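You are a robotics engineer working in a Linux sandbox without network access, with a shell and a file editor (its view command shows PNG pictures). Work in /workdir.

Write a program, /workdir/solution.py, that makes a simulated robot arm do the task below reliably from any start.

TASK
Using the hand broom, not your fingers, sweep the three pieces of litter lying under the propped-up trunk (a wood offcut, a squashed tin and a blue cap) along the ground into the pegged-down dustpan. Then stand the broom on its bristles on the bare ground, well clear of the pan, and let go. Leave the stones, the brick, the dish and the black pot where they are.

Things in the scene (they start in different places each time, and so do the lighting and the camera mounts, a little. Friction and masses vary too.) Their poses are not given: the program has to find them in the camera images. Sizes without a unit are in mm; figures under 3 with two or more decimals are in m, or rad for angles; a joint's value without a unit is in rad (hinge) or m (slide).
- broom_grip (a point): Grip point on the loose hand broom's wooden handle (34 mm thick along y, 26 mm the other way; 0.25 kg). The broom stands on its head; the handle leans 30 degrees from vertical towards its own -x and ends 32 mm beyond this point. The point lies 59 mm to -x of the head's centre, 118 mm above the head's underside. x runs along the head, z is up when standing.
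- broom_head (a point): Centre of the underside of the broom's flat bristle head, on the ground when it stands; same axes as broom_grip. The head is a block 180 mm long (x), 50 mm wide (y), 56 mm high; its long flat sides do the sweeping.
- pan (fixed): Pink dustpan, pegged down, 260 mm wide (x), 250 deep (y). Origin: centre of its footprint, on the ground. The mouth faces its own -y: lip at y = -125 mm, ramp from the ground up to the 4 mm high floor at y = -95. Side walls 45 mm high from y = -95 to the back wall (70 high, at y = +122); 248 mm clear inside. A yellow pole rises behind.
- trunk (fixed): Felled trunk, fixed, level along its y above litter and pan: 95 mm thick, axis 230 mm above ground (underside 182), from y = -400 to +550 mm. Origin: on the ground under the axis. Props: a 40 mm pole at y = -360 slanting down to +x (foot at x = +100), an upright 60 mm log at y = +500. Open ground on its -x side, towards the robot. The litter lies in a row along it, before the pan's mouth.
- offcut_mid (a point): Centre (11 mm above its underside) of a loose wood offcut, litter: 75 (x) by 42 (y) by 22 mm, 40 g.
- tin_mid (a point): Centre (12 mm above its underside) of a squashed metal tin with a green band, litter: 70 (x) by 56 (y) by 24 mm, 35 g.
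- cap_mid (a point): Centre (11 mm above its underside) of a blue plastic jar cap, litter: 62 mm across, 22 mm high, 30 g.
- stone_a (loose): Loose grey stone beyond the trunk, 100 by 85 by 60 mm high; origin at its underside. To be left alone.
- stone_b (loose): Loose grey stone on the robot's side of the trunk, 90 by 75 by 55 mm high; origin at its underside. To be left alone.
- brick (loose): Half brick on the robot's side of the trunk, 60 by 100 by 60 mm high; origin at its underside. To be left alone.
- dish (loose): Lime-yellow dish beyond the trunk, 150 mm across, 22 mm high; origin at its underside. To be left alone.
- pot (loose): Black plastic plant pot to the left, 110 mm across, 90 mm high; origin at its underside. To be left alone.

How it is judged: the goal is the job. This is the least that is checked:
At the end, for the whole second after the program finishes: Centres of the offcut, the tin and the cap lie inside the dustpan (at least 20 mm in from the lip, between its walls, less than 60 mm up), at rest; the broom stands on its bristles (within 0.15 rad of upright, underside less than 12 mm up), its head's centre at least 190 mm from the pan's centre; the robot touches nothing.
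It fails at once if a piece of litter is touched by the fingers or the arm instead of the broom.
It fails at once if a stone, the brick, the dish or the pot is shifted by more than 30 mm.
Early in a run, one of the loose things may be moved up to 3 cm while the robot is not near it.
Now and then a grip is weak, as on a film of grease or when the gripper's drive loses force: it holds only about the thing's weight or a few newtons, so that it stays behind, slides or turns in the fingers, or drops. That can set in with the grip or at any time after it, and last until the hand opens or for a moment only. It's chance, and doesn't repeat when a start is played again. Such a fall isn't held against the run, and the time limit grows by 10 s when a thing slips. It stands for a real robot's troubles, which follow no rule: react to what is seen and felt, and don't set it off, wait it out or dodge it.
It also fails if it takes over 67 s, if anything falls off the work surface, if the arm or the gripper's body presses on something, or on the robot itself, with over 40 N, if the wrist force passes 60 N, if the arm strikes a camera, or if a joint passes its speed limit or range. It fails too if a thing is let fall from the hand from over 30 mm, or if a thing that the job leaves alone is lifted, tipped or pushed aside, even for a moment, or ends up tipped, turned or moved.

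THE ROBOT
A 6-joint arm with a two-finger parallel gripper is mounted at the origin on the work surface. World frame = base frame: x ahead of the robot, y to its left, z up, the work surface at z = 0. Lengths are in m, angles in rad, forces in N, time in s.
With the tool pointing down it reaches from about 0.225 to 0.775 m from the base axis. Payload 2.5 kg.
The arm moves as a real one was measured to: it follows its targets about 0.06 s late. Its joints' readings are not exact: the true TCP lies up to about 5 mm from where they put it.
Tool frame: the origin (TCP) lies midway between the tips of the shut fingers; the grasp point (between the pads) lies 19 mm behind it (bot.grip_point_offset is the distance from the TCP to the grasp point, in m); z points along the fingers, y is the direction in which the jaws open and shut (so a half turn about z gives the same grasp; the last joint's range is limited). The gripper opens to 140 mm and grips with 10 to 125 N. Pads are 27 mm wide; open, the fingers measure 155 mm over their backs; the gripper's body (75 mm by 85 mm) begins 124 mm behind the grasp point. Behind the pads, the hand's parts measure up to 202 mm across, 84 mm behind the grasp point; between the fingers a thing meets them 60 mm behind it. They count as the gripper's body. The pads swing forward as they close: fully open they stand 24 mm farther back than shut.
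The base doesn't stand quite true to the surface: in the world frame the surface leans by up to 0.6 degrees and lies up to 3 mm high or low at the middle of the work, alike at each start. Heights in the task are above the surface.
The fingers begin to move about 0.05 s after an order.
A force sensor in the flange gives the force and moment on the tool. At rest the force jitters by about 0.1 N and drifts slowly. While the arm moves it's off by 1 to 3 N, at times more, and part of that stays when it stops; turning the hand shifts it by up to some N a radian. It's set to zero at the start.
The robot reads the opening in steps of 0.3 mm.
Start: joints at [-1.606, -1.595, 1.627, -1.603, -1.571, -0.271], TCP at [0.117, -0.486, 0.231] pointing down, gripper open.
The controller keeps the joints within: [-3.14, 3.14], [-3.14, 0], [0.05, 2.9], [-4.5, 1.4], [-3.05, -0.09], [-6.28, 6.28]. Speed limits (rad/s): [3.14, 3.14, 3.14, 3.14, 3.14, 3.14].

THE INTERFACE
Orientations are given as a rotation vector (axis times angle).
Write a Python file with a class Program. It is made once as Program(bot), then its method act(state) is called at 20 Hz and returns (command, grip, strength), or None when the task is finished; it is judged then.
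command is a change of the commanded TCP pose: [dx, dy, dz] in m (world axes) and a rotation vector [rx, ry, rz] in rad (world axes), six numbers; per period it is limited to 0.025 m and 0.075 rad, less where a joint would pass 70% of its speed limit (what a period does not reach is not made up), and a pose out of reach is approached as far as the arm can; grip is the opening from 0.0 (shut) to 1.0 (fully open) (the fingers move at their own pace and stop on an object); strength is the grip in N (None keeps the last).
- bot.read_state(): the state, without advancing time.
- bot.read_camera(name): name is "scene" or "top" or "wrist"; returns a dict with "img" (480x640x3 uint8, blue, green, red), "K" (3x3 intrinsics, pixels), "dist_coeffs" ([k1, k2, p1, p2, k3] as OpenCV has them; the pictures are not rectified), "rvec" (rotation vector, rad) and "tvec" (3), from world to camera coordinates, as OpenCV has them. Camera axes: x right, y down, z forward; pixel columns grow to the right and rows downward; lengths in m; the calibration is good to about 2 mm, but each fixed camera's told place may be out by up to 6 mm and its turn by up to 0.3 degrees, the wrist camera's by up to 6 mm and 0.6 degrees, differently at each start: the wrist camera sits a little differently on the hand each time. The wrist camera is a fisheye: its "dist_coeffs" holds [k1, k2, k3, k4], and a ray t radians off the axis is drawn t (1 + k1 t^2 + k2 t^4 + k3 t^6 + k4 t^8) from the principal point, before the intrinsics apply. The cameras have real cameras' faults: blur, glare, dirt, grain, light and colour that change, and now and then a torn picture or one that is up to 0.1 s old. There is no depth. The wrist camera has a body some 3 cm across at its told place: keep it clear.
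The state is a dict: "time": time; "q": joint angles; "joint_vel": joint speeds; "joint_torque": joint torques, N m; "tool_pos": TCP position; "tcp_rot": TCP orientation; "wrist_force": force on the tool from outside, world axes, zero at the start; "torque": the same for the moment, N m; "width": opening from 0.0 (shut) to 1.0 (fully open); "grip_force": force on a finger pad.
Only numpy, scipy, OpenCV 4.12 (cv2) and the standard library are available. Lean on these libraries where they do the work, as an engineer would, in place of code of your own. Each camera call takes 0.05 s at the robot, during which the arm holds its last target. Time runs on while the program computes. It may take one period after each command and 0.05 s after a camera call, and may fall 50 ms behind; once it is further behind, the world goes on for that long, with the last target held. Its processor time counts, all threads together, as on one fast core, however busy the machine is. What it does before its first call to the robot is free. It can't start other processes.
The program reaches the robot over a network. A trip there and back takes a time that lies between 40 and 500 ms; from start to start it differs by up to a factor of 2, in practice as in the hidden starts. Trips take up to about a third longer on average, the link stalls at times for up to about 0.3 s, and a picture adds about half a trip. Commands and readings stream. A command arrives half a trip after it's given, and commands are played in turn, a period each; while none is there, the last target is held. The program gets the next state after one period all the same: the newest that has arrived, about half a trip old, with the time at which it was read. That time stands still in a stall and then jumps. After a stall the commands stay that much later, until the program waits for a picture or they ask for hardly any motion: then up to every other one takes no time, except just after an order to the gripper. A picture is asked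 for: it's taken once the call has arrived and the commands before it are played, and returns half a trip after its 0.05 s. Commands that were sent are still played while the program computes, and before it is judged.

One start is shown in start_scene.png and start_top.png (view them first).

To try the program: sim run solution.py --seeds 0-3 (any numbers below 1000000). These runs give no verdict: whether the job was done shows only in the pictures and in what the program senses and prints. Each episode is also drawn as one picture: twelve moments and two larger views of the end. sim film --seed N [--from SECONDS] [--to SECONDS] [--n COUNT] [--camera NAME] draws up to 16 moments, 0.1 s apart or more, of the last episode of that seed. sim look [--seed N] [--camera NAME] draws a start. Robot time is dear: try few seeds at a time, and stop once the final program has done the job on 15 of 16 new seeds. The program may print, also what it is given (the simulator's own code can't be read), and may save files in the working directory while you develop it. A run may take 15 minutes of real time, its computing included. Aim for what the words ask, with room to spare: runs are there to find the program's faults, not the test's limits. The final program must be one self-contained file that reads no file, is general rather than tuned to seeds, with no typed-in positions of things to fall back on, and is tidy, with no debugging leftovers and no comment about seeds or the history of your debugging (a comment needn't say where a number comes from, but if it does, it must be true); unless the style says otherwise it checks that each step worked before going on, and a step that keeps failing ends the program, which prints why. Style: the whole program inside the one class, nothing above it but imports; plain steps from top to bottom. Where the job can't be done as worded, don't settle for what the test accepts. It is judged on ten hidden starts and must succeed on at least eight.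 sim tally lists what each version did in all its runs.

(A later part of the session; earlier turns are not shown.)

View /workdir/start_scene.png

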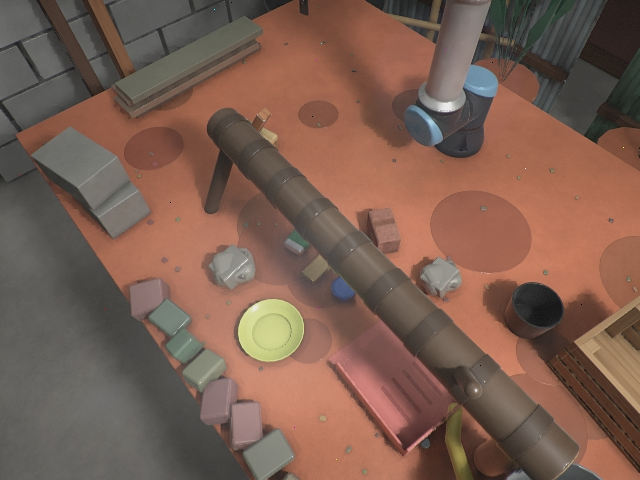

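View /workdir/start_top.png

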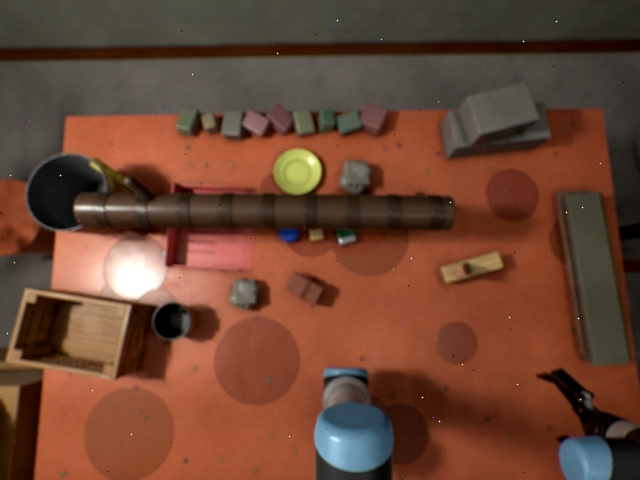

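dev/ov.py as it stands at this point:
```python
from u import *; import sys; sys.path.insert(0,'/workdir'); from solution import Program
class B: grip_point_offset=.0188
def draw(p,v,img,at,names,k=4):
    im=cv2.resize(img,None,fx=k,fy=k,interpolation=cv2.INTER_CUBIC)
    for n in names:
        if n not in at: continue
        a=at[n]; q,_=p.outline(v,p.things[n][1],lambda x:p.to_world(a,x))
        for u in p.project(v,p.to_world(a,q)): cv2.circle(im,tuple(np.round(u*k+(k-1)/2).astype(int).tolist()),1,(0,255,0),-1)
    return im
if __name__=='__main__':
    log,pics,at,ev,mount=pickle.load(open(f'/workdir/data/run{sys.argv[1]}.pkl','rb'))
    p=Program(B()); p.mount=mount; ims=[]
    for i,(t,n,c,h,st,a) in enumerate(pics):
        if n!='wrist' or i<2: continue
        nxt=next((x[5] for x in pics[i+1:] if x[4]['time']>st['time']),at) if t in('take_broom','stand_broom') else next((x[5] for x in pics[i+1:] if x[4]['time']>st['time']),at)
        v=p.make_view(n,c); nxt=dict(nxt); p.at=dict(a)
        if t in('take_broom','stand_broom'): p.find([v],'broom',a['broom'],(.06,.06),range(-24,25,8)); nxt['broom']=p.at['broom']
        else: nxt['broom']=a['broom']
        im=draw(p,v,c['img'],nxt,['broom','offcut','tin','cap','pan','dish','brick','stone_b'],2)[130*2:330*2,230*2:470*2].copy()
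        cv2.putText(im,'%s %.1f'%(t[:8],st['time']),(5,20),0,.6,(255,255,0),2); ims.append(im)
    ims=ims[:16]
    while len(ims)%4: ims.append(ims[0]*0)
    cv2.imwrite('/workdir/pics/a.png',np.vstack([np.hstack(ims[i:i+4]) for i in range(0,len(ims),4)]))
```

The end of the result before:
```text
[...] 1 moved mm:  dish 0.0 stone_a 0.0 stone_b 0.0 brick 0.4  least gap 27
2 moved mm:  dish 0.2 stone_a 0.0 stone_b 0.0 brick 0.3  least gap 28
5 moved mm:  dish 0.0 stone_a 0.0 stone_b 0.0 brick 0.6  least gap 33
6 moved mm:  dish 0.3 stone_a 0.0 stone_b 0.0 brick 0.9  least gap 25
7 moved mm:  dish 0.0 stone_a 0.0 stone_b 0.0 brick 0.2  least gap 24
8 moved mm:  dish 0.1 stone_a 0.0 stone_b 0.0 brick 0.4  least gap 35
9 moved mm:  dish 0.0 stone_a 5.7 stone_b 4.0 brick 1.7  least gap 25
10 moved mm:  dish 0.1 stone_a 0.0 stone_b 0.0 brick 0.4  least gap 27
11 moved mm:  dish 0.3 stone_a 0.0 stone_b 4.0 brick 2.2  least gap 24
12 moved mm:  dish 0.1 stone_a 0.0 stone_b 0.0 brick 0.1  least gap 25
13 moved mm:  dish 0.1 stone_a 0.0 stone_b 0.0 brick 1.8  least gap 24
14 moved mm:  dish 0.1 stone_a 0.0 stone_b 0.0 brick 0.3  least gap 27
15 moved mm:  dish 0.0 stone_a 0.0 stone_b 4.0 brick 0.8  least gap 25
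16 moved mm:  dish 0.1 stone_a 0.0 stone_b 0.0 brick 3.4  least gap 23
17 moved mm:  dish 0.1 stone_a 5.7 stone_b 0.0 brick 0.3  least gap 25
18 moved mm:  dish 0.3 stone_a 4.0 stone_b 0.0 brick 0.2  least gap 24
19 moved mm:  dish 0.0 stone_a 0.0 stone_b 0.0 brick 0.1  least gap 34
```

```bash
cd /workdir; md5sum solution.py; sim run solution.py --seeds 100-103; sim run solution.py --seeds 104-107
```

```text
8b8d4675a1530db628fc6e28995639d5  solution.py
seed 100: ran (38.13 s, 0.62 s of it while the program computed)
  peaks (forces smoothed over 0.04 s; joint_speed as a share of its limit): {'wrist_N': 12.91, 'joint_speed': 0.47}
  printed:
    Done: the litter is in the pan and the broom stands clear of it.
seed 101: ran (44.68 s, 0.61 s of it while the program computed)
  peaks (forces smoothed over 0.04 s; joint_speed as a share of its limit): {'wrist_N': 14.7, 'joint_speed': 0.45}
  printed:
    Done: the litter is in the pan and the broom stands clear of it.
seed 102: ran (47.51 s, 0.7 s of it while the program computed)
  peaks (forces smoothed over 0.04 s; joint_speed as a share of its limit): {'wrist_N': 15.31, 'joint_speed': 0.48}
  printed:
    The grip didn't hold; trying again.
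    Done: the litter is in the pan and the broom stands clear of it.
seed 103: ran (43.44 s, 0.59 s of it while the program computed)
  peaks (forces smoothed over 0.04 s; joint_speed as a share of its limit): {'wrist_N': 15.37, 'joint_speed': 0.47}
  printed:
    Done: the litter is in the pan and the broom stands clear of it.
seed 100 drawn, picture: /workdir/pics/film_40_100.png
seed 101 drawn, picture: /workdir/pics/film_40_101.png
seed 102 drawn, picture: /workdir/pics/film_40_102.png
seed 103 drawn, picture: /workdir/pics/film_40_103.png
4 run
seed 104: ran (37.99 s, 0.61 s of it while the program computed)
  peaks (forces smoothed over 0.04 s; joint_speed as a share of its limit): {'wrist_N': 15.09, 'joint_speed': 0.48}
  printed:
    Done: the litter is in the pan and the broom stands clear of it.
seed 105: ran (38.43 s, 0.57 s of it while the program computed)
  peaks (forces smoothed over 0.04 s; joint_speed as a share of its limit): {'wrist_N': 13.9, 'joint_speed': 0.49}
  printed:
    Done: the litter is in the pan and the broom stands clear of it.
seed 106: ran (44.94 s, 0.59 s of it while the program computed)
  peaks (forces smoothed over 0.04 s; joint_speed as a share of its limit): {'wrist_N': 14.25, 'joint_speed': 0.46}
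  printed:
    Done: the litter is in the pan and the broom stands clear of it.
seed 107: ran (39.13 s, 0.62 s of it while the program computed)
  peaks (forces smoothed over 0.04 s; joint_speed as a share of its limit): {'wrist_N': 10.77, 'joint_speed': 0.48}
  printed:
    Done: the litter is in the pan and the broom stands clear of it.
seed 104 drawn, picture: /workdir/pics/film_44_104.png
seed 105 drawn, picture: /workdir/pics/film_44_105.png
seed 106 drawn, picture: /workdir/pics/film_44_106.png
seed 107 drawn, picture: /workdir/pics/film_44_107.png
4 run
```

```bash
cd /workdir; cat > dev/ends.py <<'E'
import cv2,glob,sys,numpy as np
rows=[]
for s in sys.argv[1:]:
    im=cv2.imread(sorted(glob.glob(f'/workdir/pics/film_*_{s}.png'))[-1])
    z=lambda a:cv2.resize(a,(480,360),interpolation=cv2.INTER_CUBIC)
    r=np.hstack([z(im[45:210,50:270]),z(im[495:660,950:1170]),z(im[800:965,270:490]),z(im[790:1015,750:1050])])
    cv2.putText(r,s,(5,25),0,.9,(0,255,255),2); rows.append(r)
cv2.imwrite('/workdir/pics/a.png',np.vstack(rows[:4]));
if rows[4:]: cv2.imwrite('/workdir/pics/b.png',np.vstack(rows[4:]))
E
python3 dev/ends.py 100 101 102 103 104 105 106 107
```

View /workdir/pics/a.png

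View /workdir/pics/b.png

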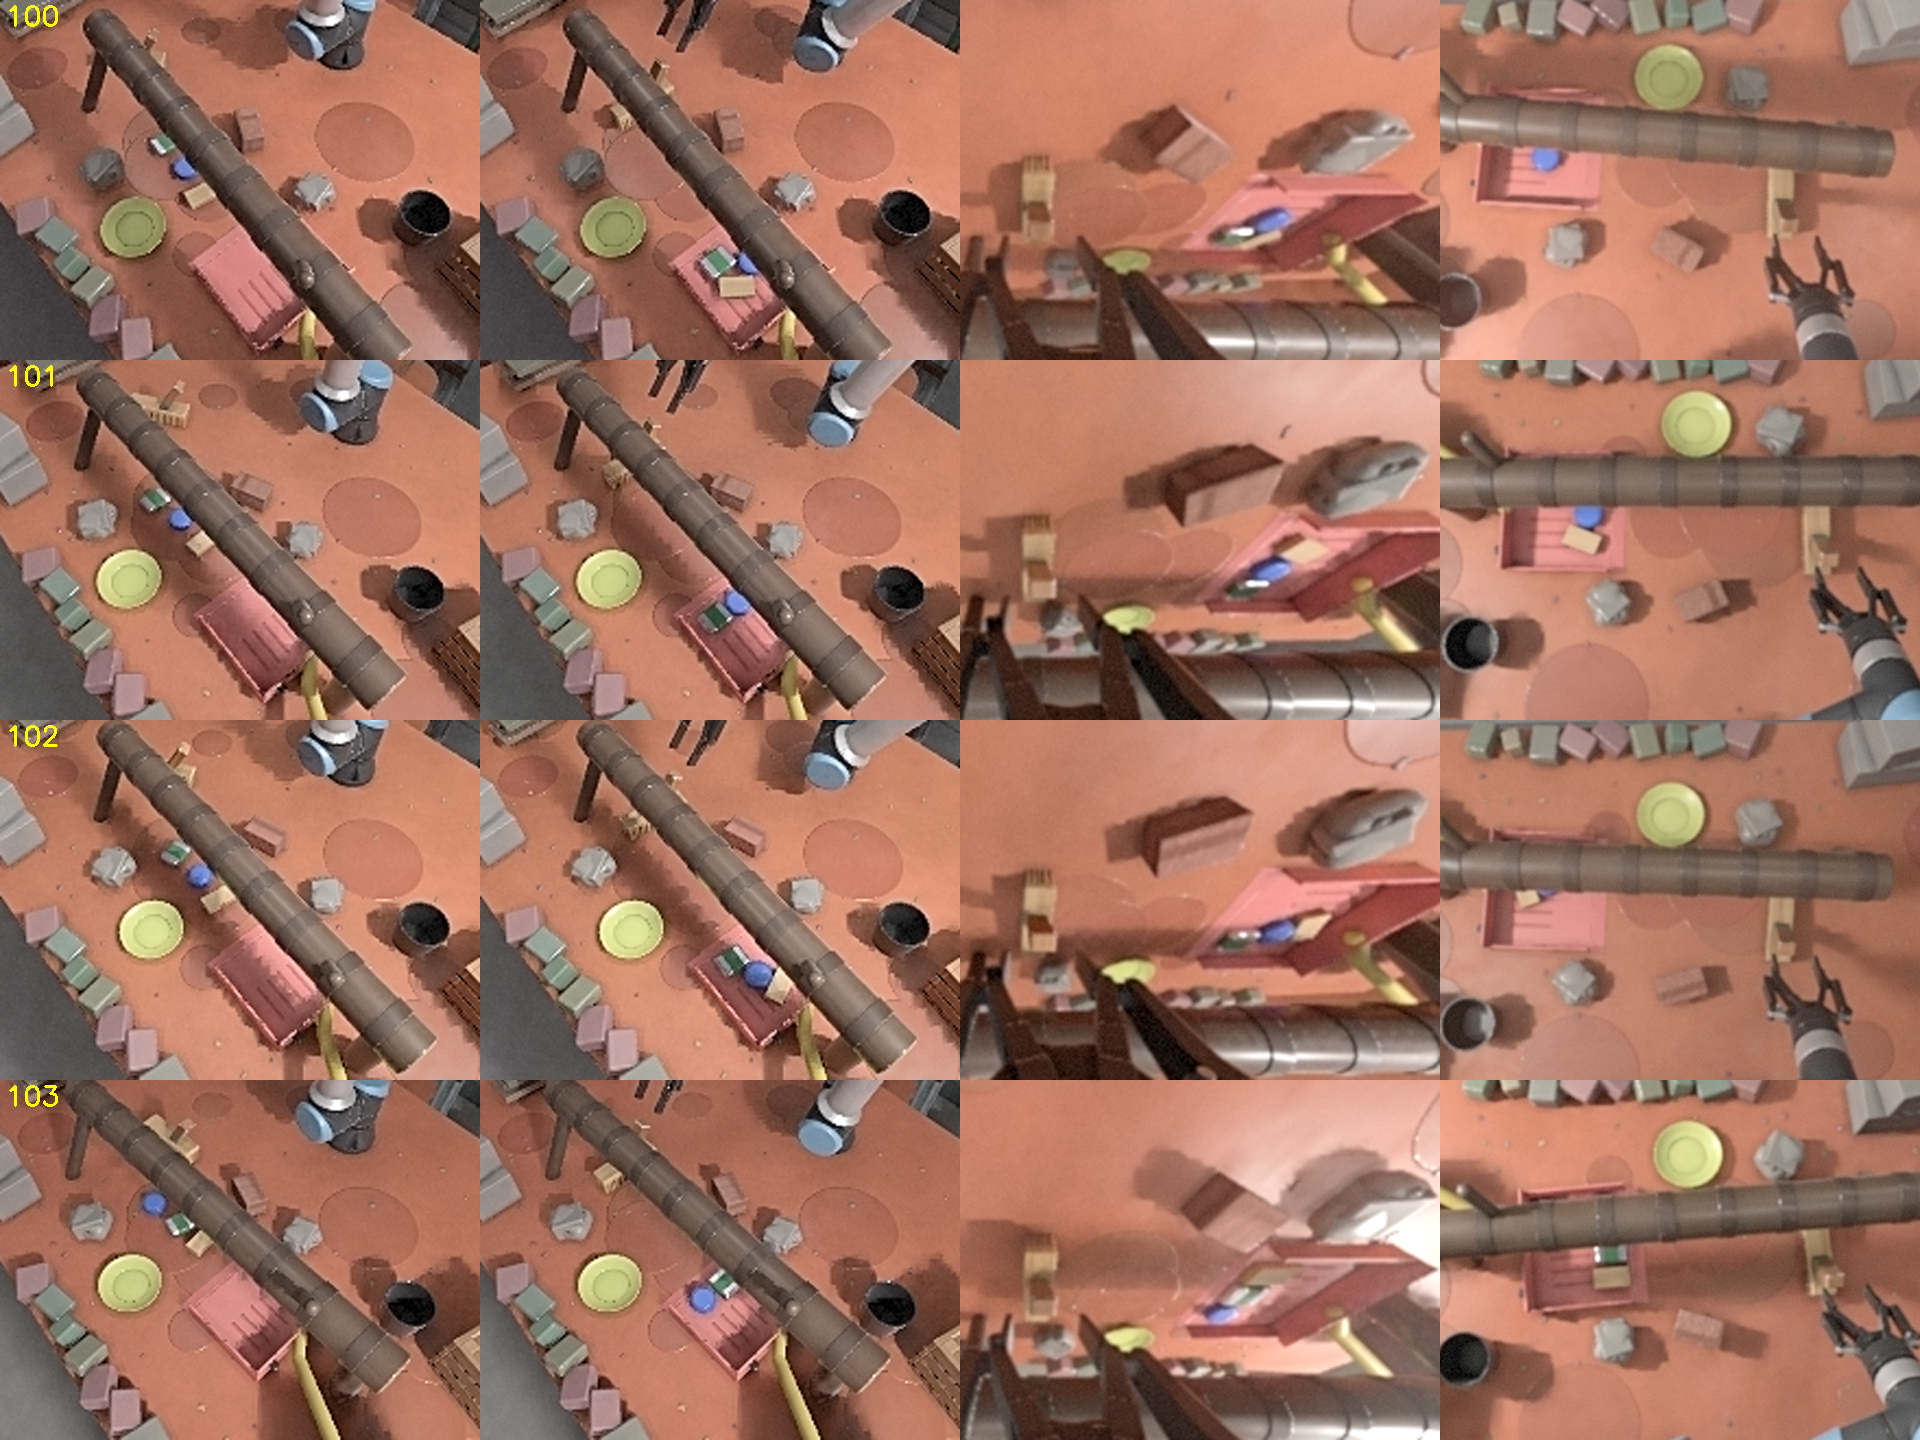

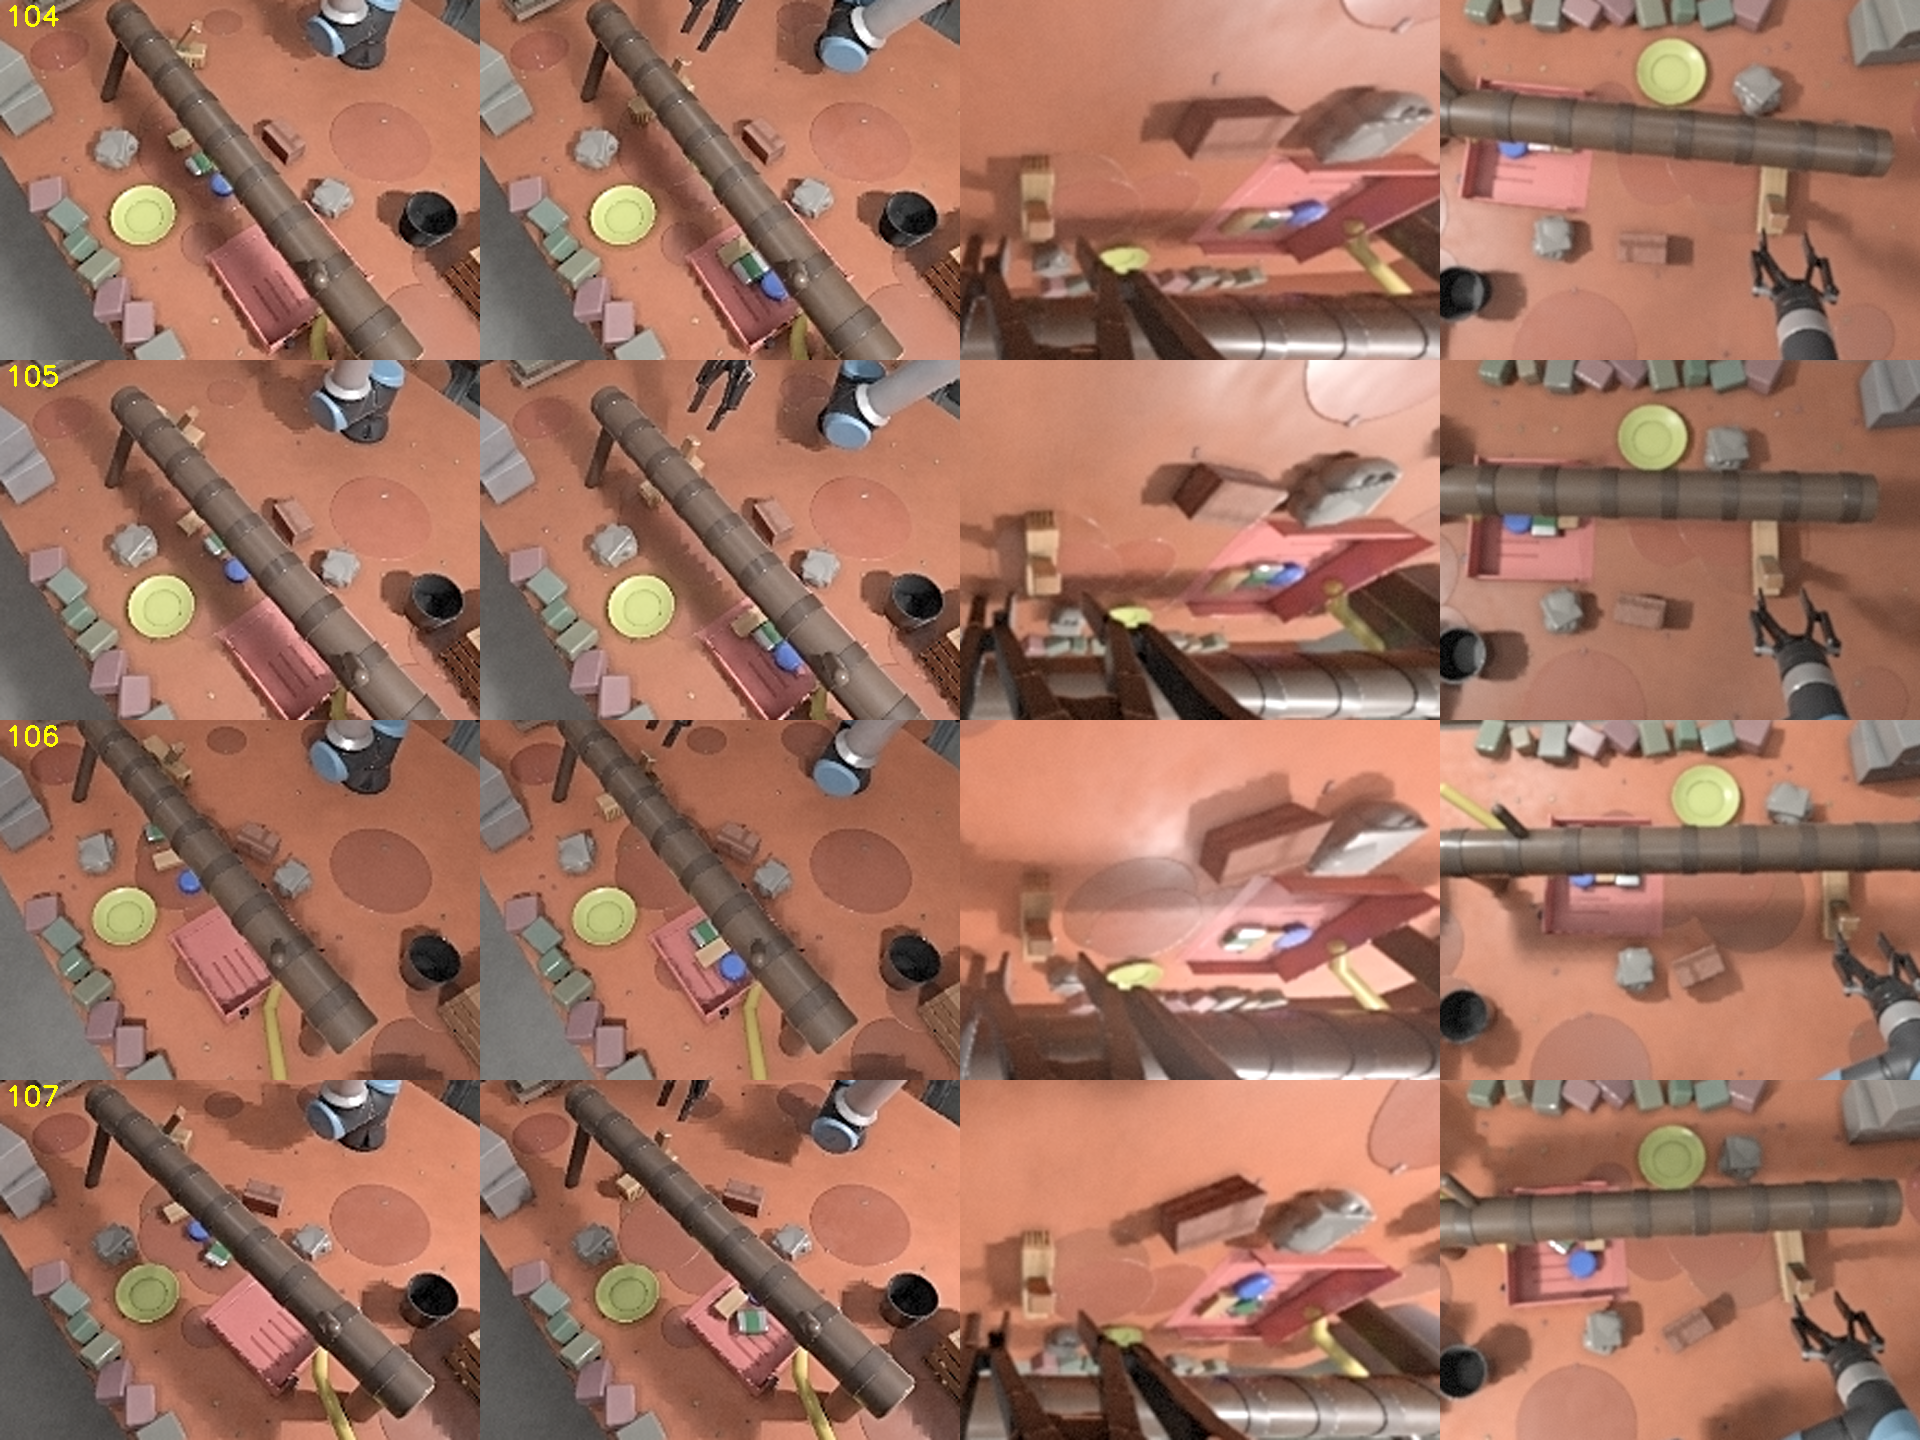

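```bash
cd /workdir; sim run solution.py --seeds 108-111 | grep -v 'drawn\|printed'; sim run solution.py --seeds 112-115 | grep -v 'drawn\|printed'; python3 dev/ends.py 108 109 110 111 112 113 114 115
```

View /workdir/pics/a.png

View /workdir/pics/b.png

```text
seed 108: ran (41.52 s, 0.64 s of it while the program computed)
  peaks (forces smoothed over 0.04 s; joint_speed as a share of its limit): {'wrist_N': 12.37, 'joint_speed': 0.46}
    Done: the litter is in the pan and the broom stands clear of it.
seed 109: ran (42.77 s, 0.59 s of it while the program computed)
  peaks (forces smoothed over 0.04 s; joint_speed as a share of its limit): {'wrist_N': 17.25, 'joint_speed': 0.47}
    Done: the litter is in the pan and the broom stands clear of it.
seed 110: ran (41.23 s, 0.57 s of it while the program computed)
  peaks (forces smoothed over 0.04 s; joint_speed as a share of its limit): {'wrist_N': 13.98, 'joint_speed': 0.47}
    Done: the litter is in the pan and the broom stands clear of it.
seed 111: ran (42.23 s, 0.59 s of it while the program computed)
  peaks (forces smoothed over 0.04 s; joint_speed as a share of its limit): {'wrist_N': 15.46, 'joint_speed': 0.48}
    Done: the litter is in the pan and the broom stands clear of it.
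4 run
seed 112: ran (53.33 s, 0.72 s of it while the program computed)
  peaks (forces smoothed over 0.04 s; joint_speed as a share of its limit): {'wrist_N': 16.27, 'joint_speed': 0.47}
    Done: the litter is in the pan and the broom stands clear of it.
seed 113: ran (41.58 s, 0.6 s of it while the program computed)
  peaks (forces smoothed over 0.04 s; joint_speed as a share of its limit): {'wrist_N': 15.58, 'joint_speed': 0.49}
    Done: the litter is in the pan and the broom stands clear of it.
seed 114: ran (39.83 s, 0.57 s of it while the program computed)
  peaks (forces smoothed over 0.04 s; joint_speed as a share of its limit): {'wrist_N': 11.17, 'joint_speed': 0.47}
    Done: the litter is in the pan and the broom stands clear of it.
seed 115: ran (39.49 s, 0.59 s of it while the program computed)
  peaks (forces smoothed over 0.04 s; joint_speed as a share of its limit): {'wrist_N': 3.12, 'joint_speed': 0.48}
    Done: the litter is in the pan and the broom stands clear of it.
4 run
```

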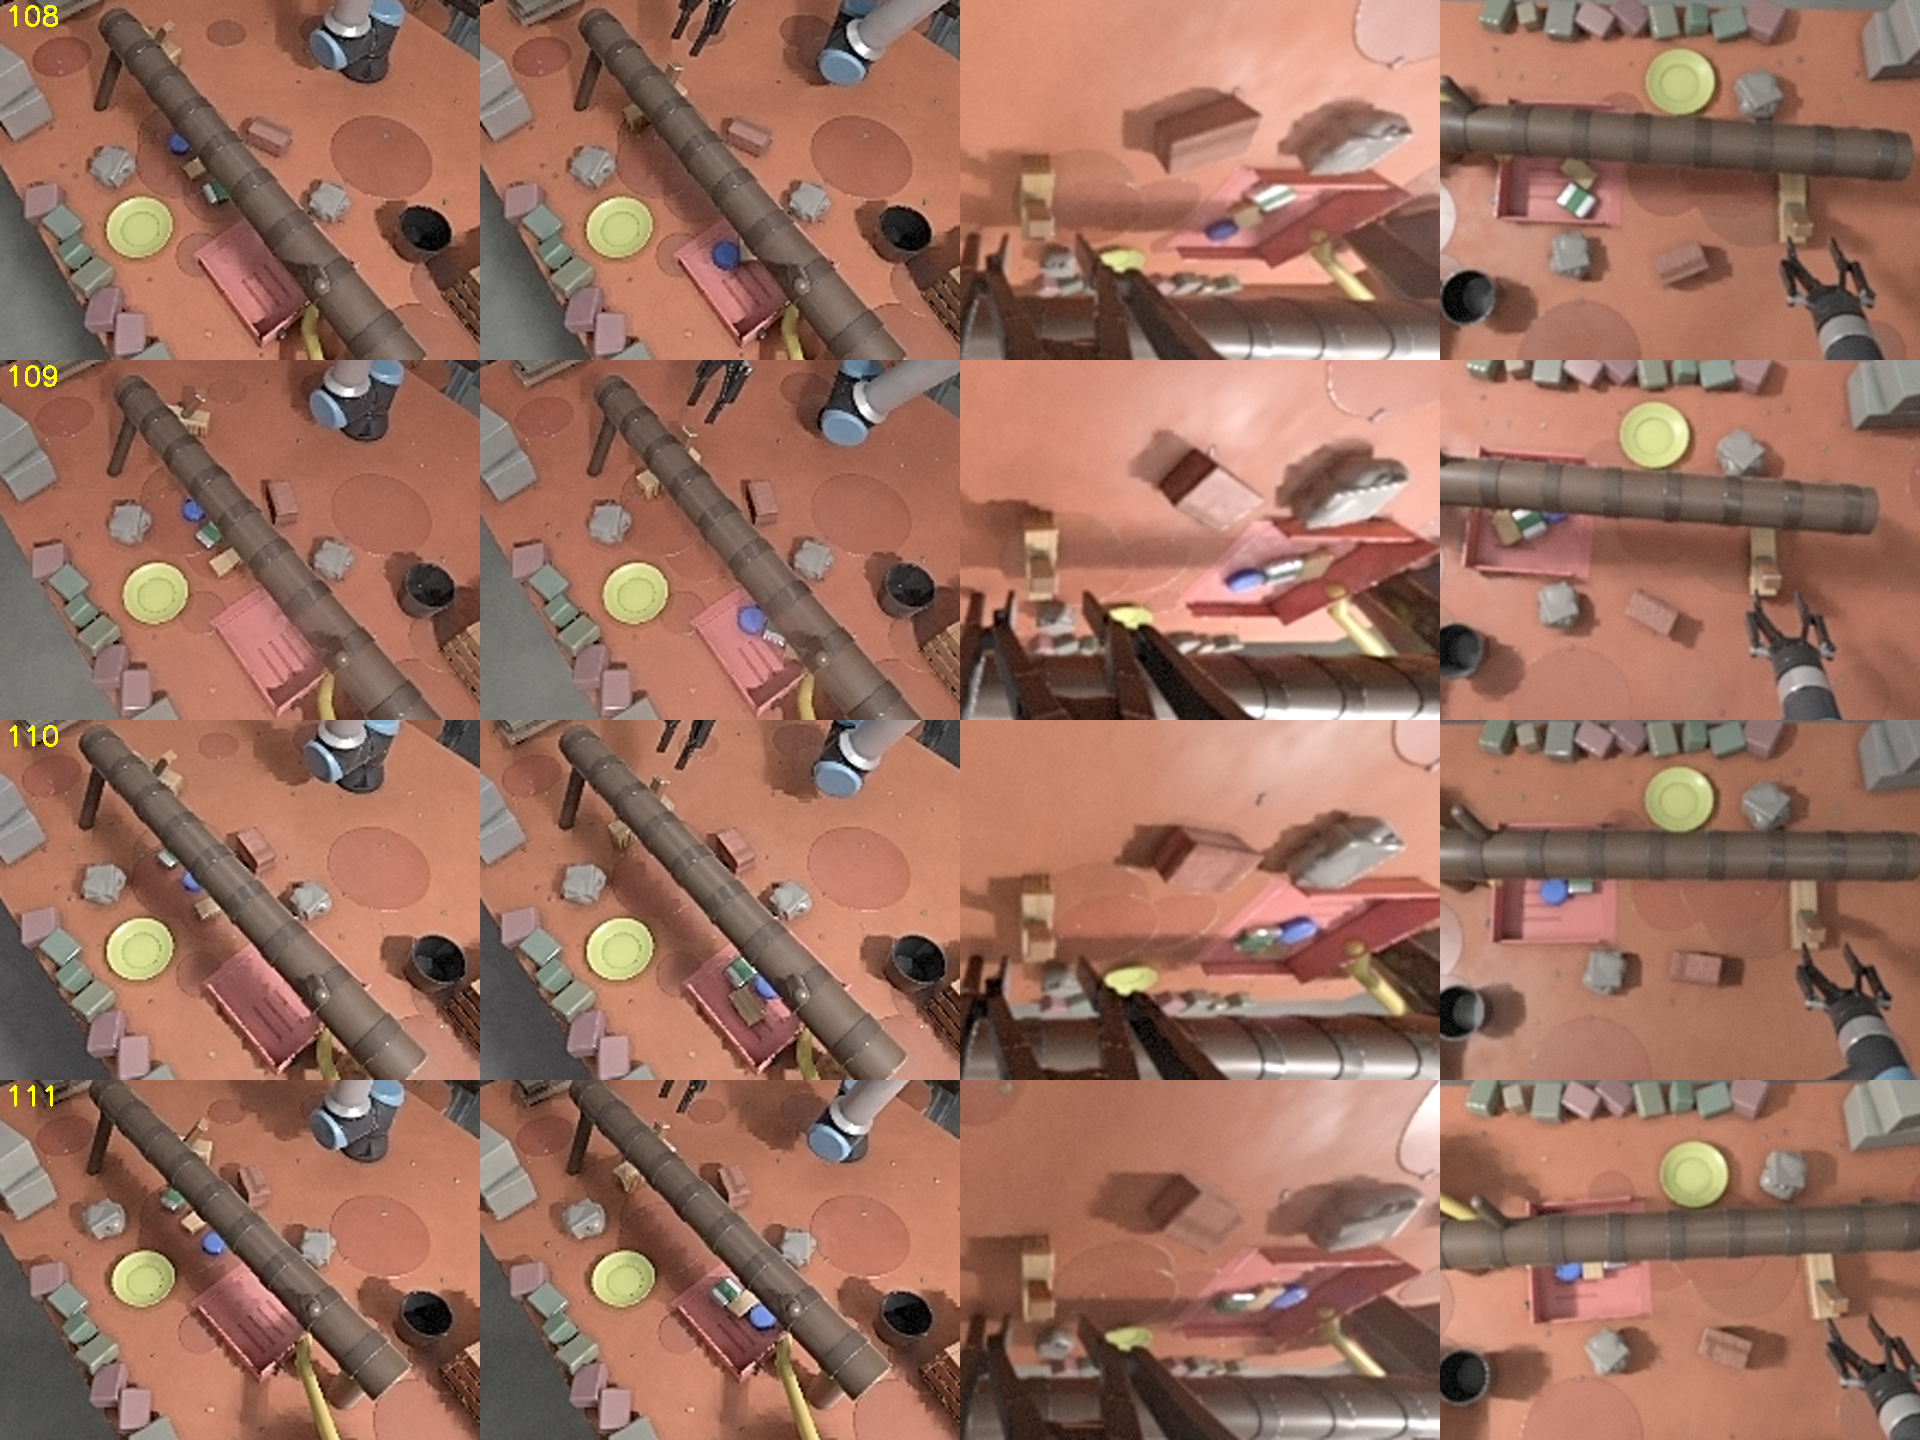

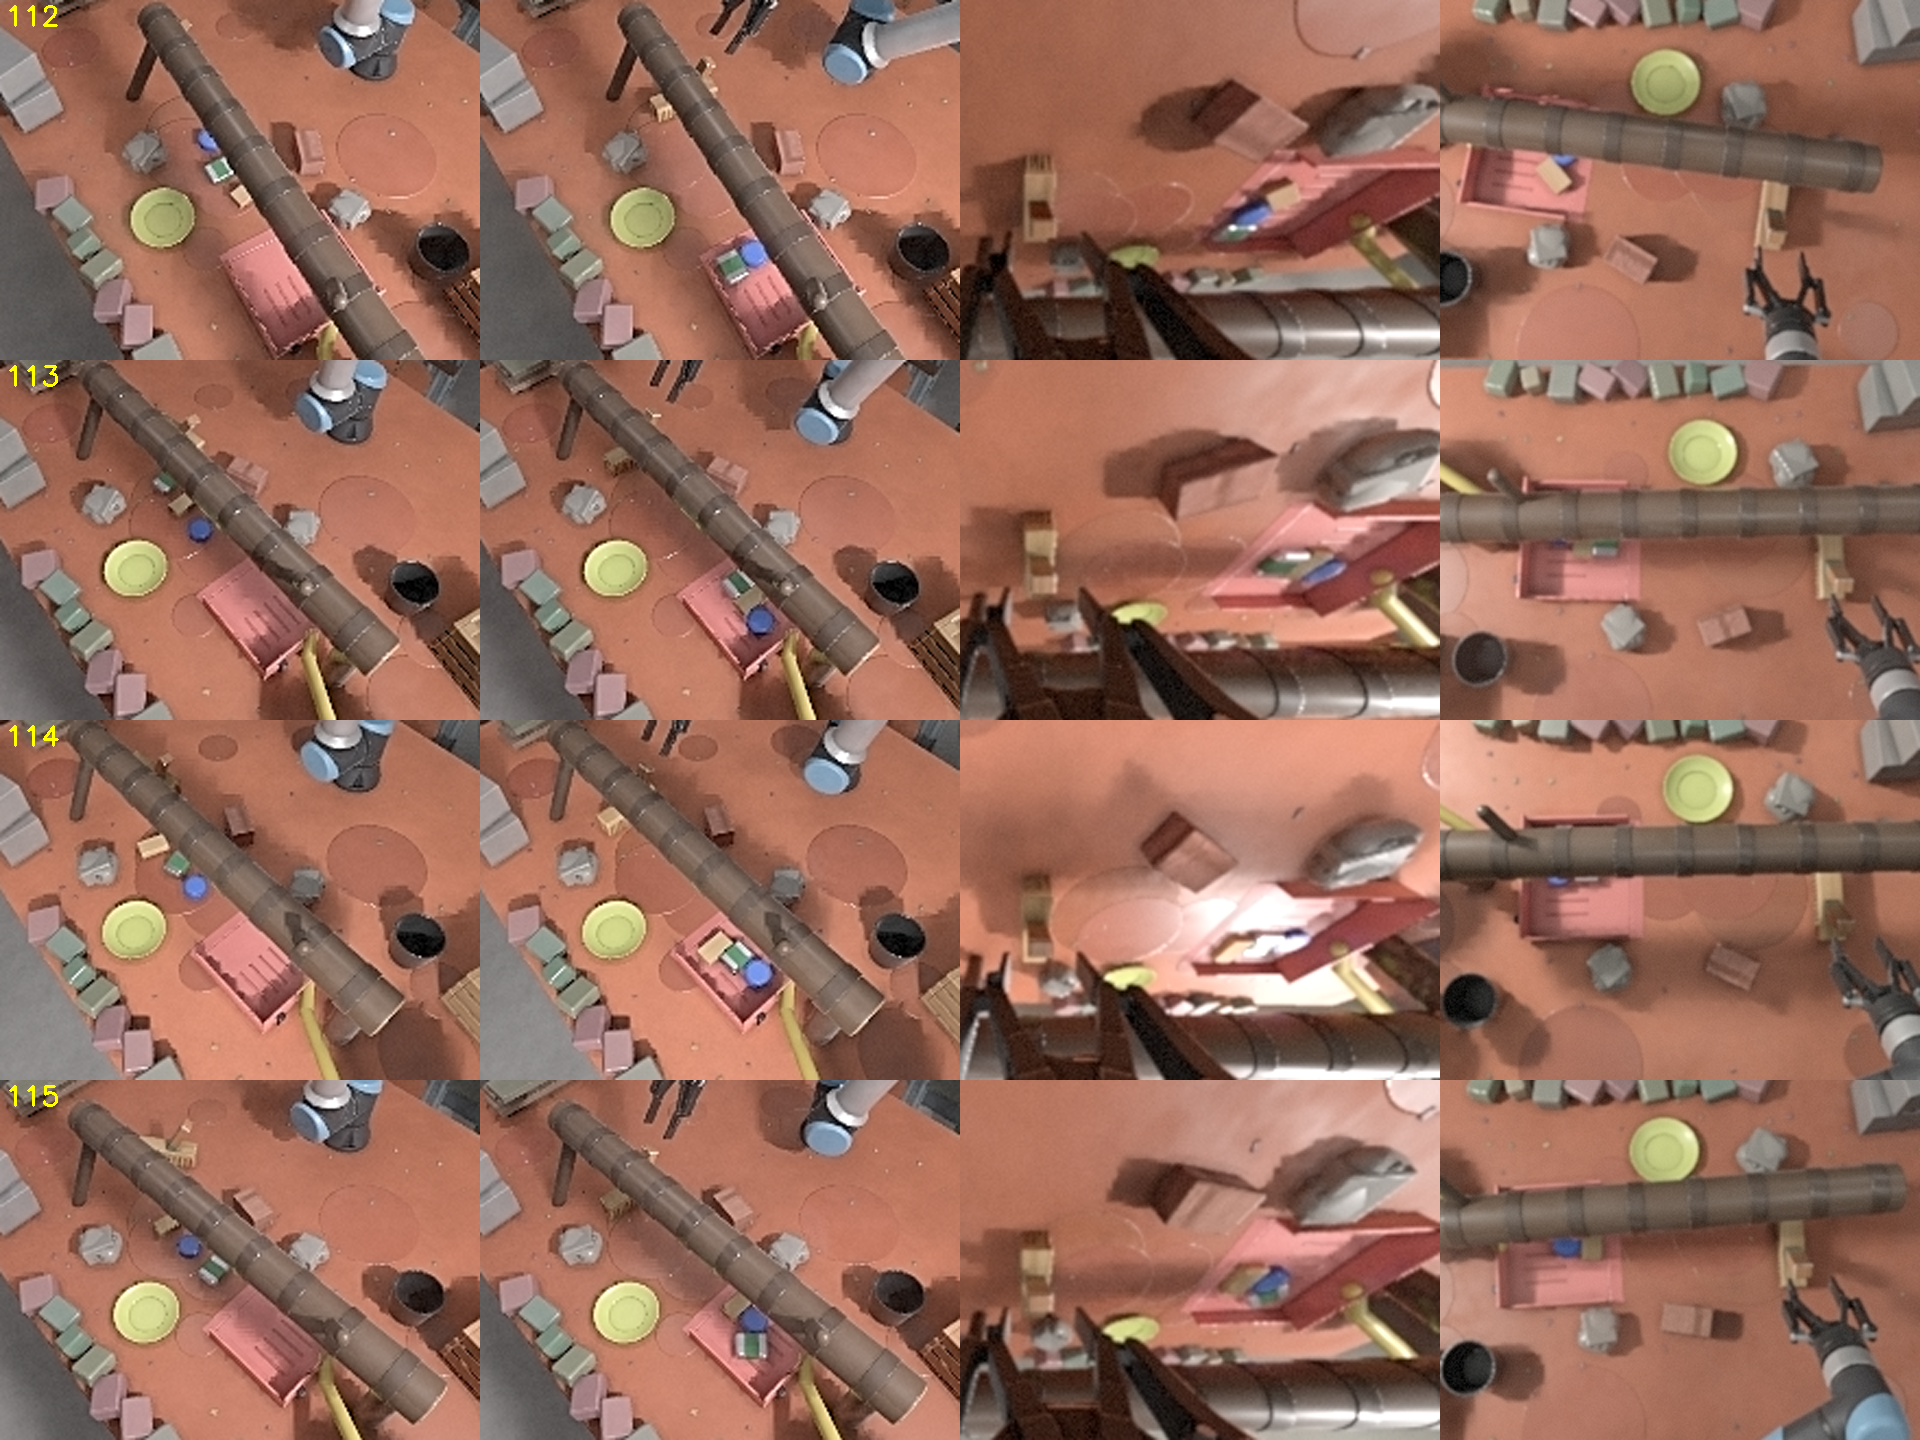

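```bash
cd /workdir; sim film --seed 112 --from 6 --to 24 --n 8 --camera top; sim film --seed 115 --from 8.5 --to 37 --n 12 --camera wrist; sim tally | tail -30; md5sum solution.py; python3 - <<'E'
import cv2,glob,numpy as np
a=cv2.imread(sorted(glob.glob('/workdir/pics/part_*_112.png'))[-1]); b=cv2.imread(sorted(glob.glob('/workdir/pics/part_*_115.png'))[-1]); print(a.shape,b.shape)
w=b.shape[1]//(3 if b.shape[1]==1200 and b.shape[0]==1200 else 4); h=w*3//4
t=[cv2.resize(b[y+int(h*.38):y+int(h*.66),x+int(w*.42):x+int(w*.63)],(200,200),interpolation=cv2.INTER_CUBIC) for y in range(0,b.shape[0],h) for x in range(0,b.shape[1],w)]
cv2.imwrite('/workdir/pics/a.png',np.vstack([a[:,:1200],np.hstack(t[:6]),np.hstack(t[6:12])]))
E
```

View /workdir/pics/a.png

```text
picture: /workdir/pics/part_3_112.png
picture: /workdir/pics/part_4_115.png
version 1, dev/grab.py: 1 runs, on seeds 0; peak wrist force 0 N, highest fall 0 mm, largest shift of a thing to be left alone 0 mm
version 2, dev/grab.py: 7 runs, on seeds 1-7; peak wrist force 0 N, highest fall 0 mm, largest shift of a thing to be left alone 0 mm
version 3, dev/e1.py: 1 runs, on seeds 3; peak wrist force 20 N, highest fall 0 mm, largest shift of a thing to be left alone 0 mm
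version 4, dev/dbg.py: 2 runs, on seeds 0-1; peak wrist force 3 N, highest fall 0 mm, largest shift of a thing to be left alone 0 mm
version 5, dev/dbg.py: 2 runs, on seeds 0-1; peak wrist force 64 N, highest fall 0 mm, largest shift of a thing to be left alone 0 mm
version 6, dev/dbg.py: 4 runs, on seeds 0,5-7; peak wrist force 2 N, highest fall 0 mm, largest shift of a thing to be left alone 0 mm
version 7, dev/dbg.py: 4 runs, on seeds 0,2,5-6; peak wrist force 17 N, highest fall 0 mm, largest shift of a thing to be left alone 0 mm
version 8, dev/dbg.py: 4 runs, on seeds 8-11; peak wrist force 17 N, highest fall 0 mm, largest shift of a thing to be left alone 0 mm
version 9, dev/dbg.py: 1 runs, on seeds 7; peak wrist force 16 N, highest fall 0 mm, largest shift of a thing to be left alone 0 mm
version 10, dev/dbg.py: 6 runs, on seeds 12-17; peak wrist force 38 N, highest fall 0 mm, largest shift of a thing to be left alone 0 mm
version 11, dev/dbg.py: 4 runs, on seeds 12,16,18-19; peak wrist force 16 N, highest fall 0 mm, largest shift of a thing to be left alone 0 mm
version 12, solution.py as it stands: 16 runs, on seeds 100-115; peak wrist force 17 N, highest fall 0 mm, largest shift of a thing to be left alone 0 mm
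8b8d4675a1530db628fc6e28995639d5  solution.py
(900, 1200, 3) (675, 1200, 3)
```

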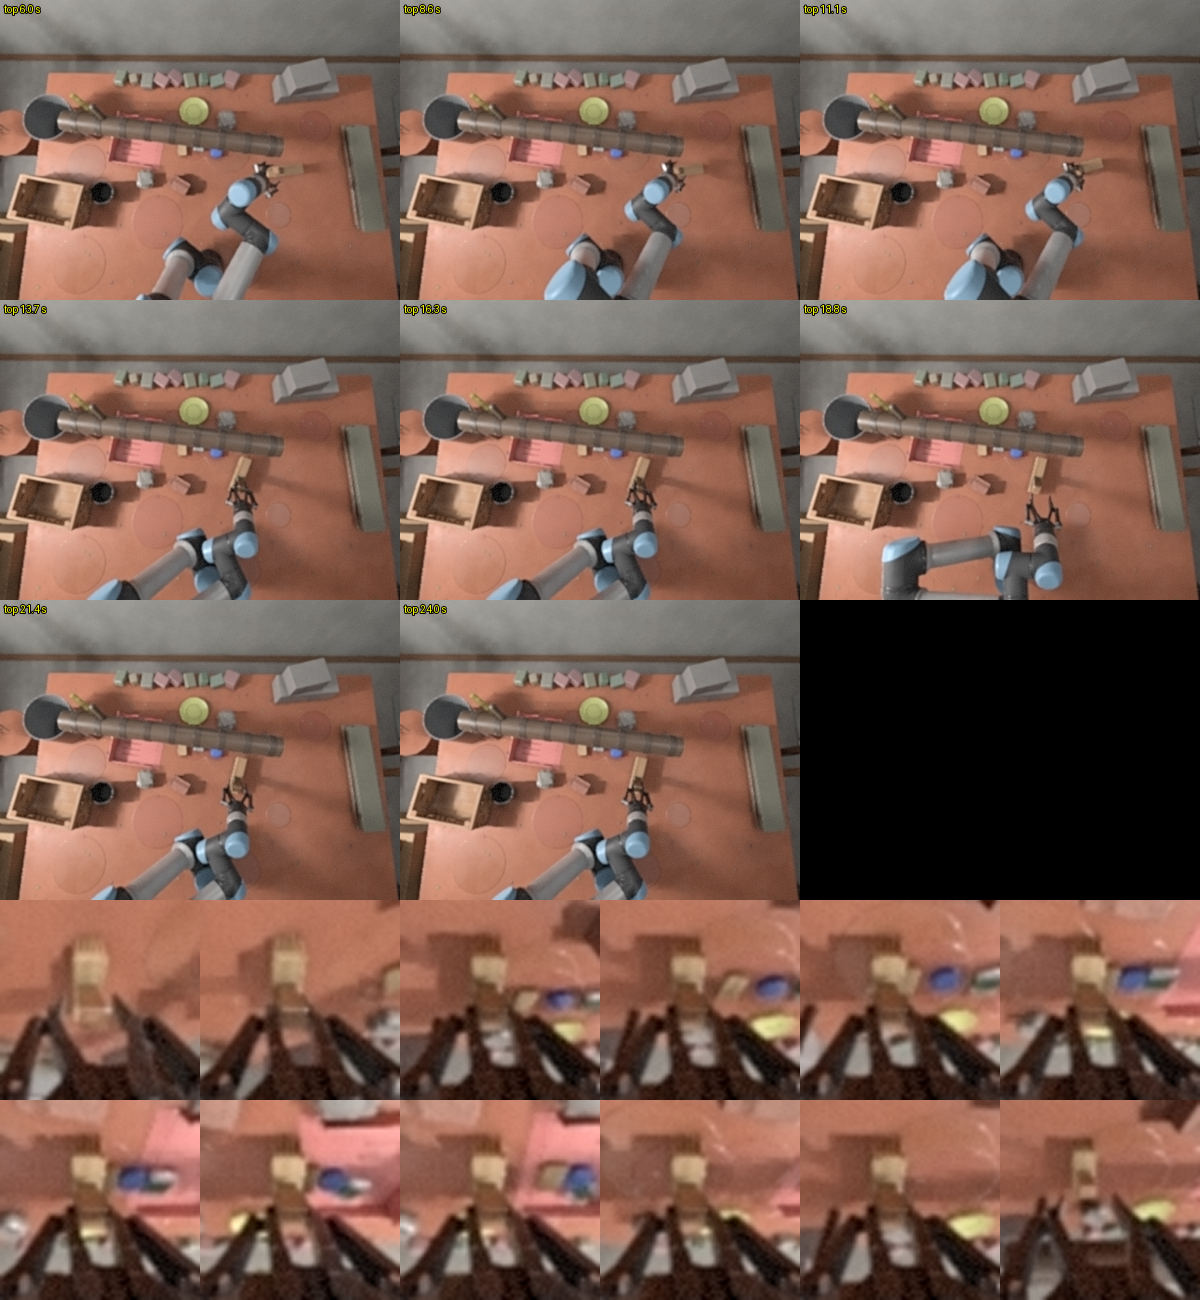

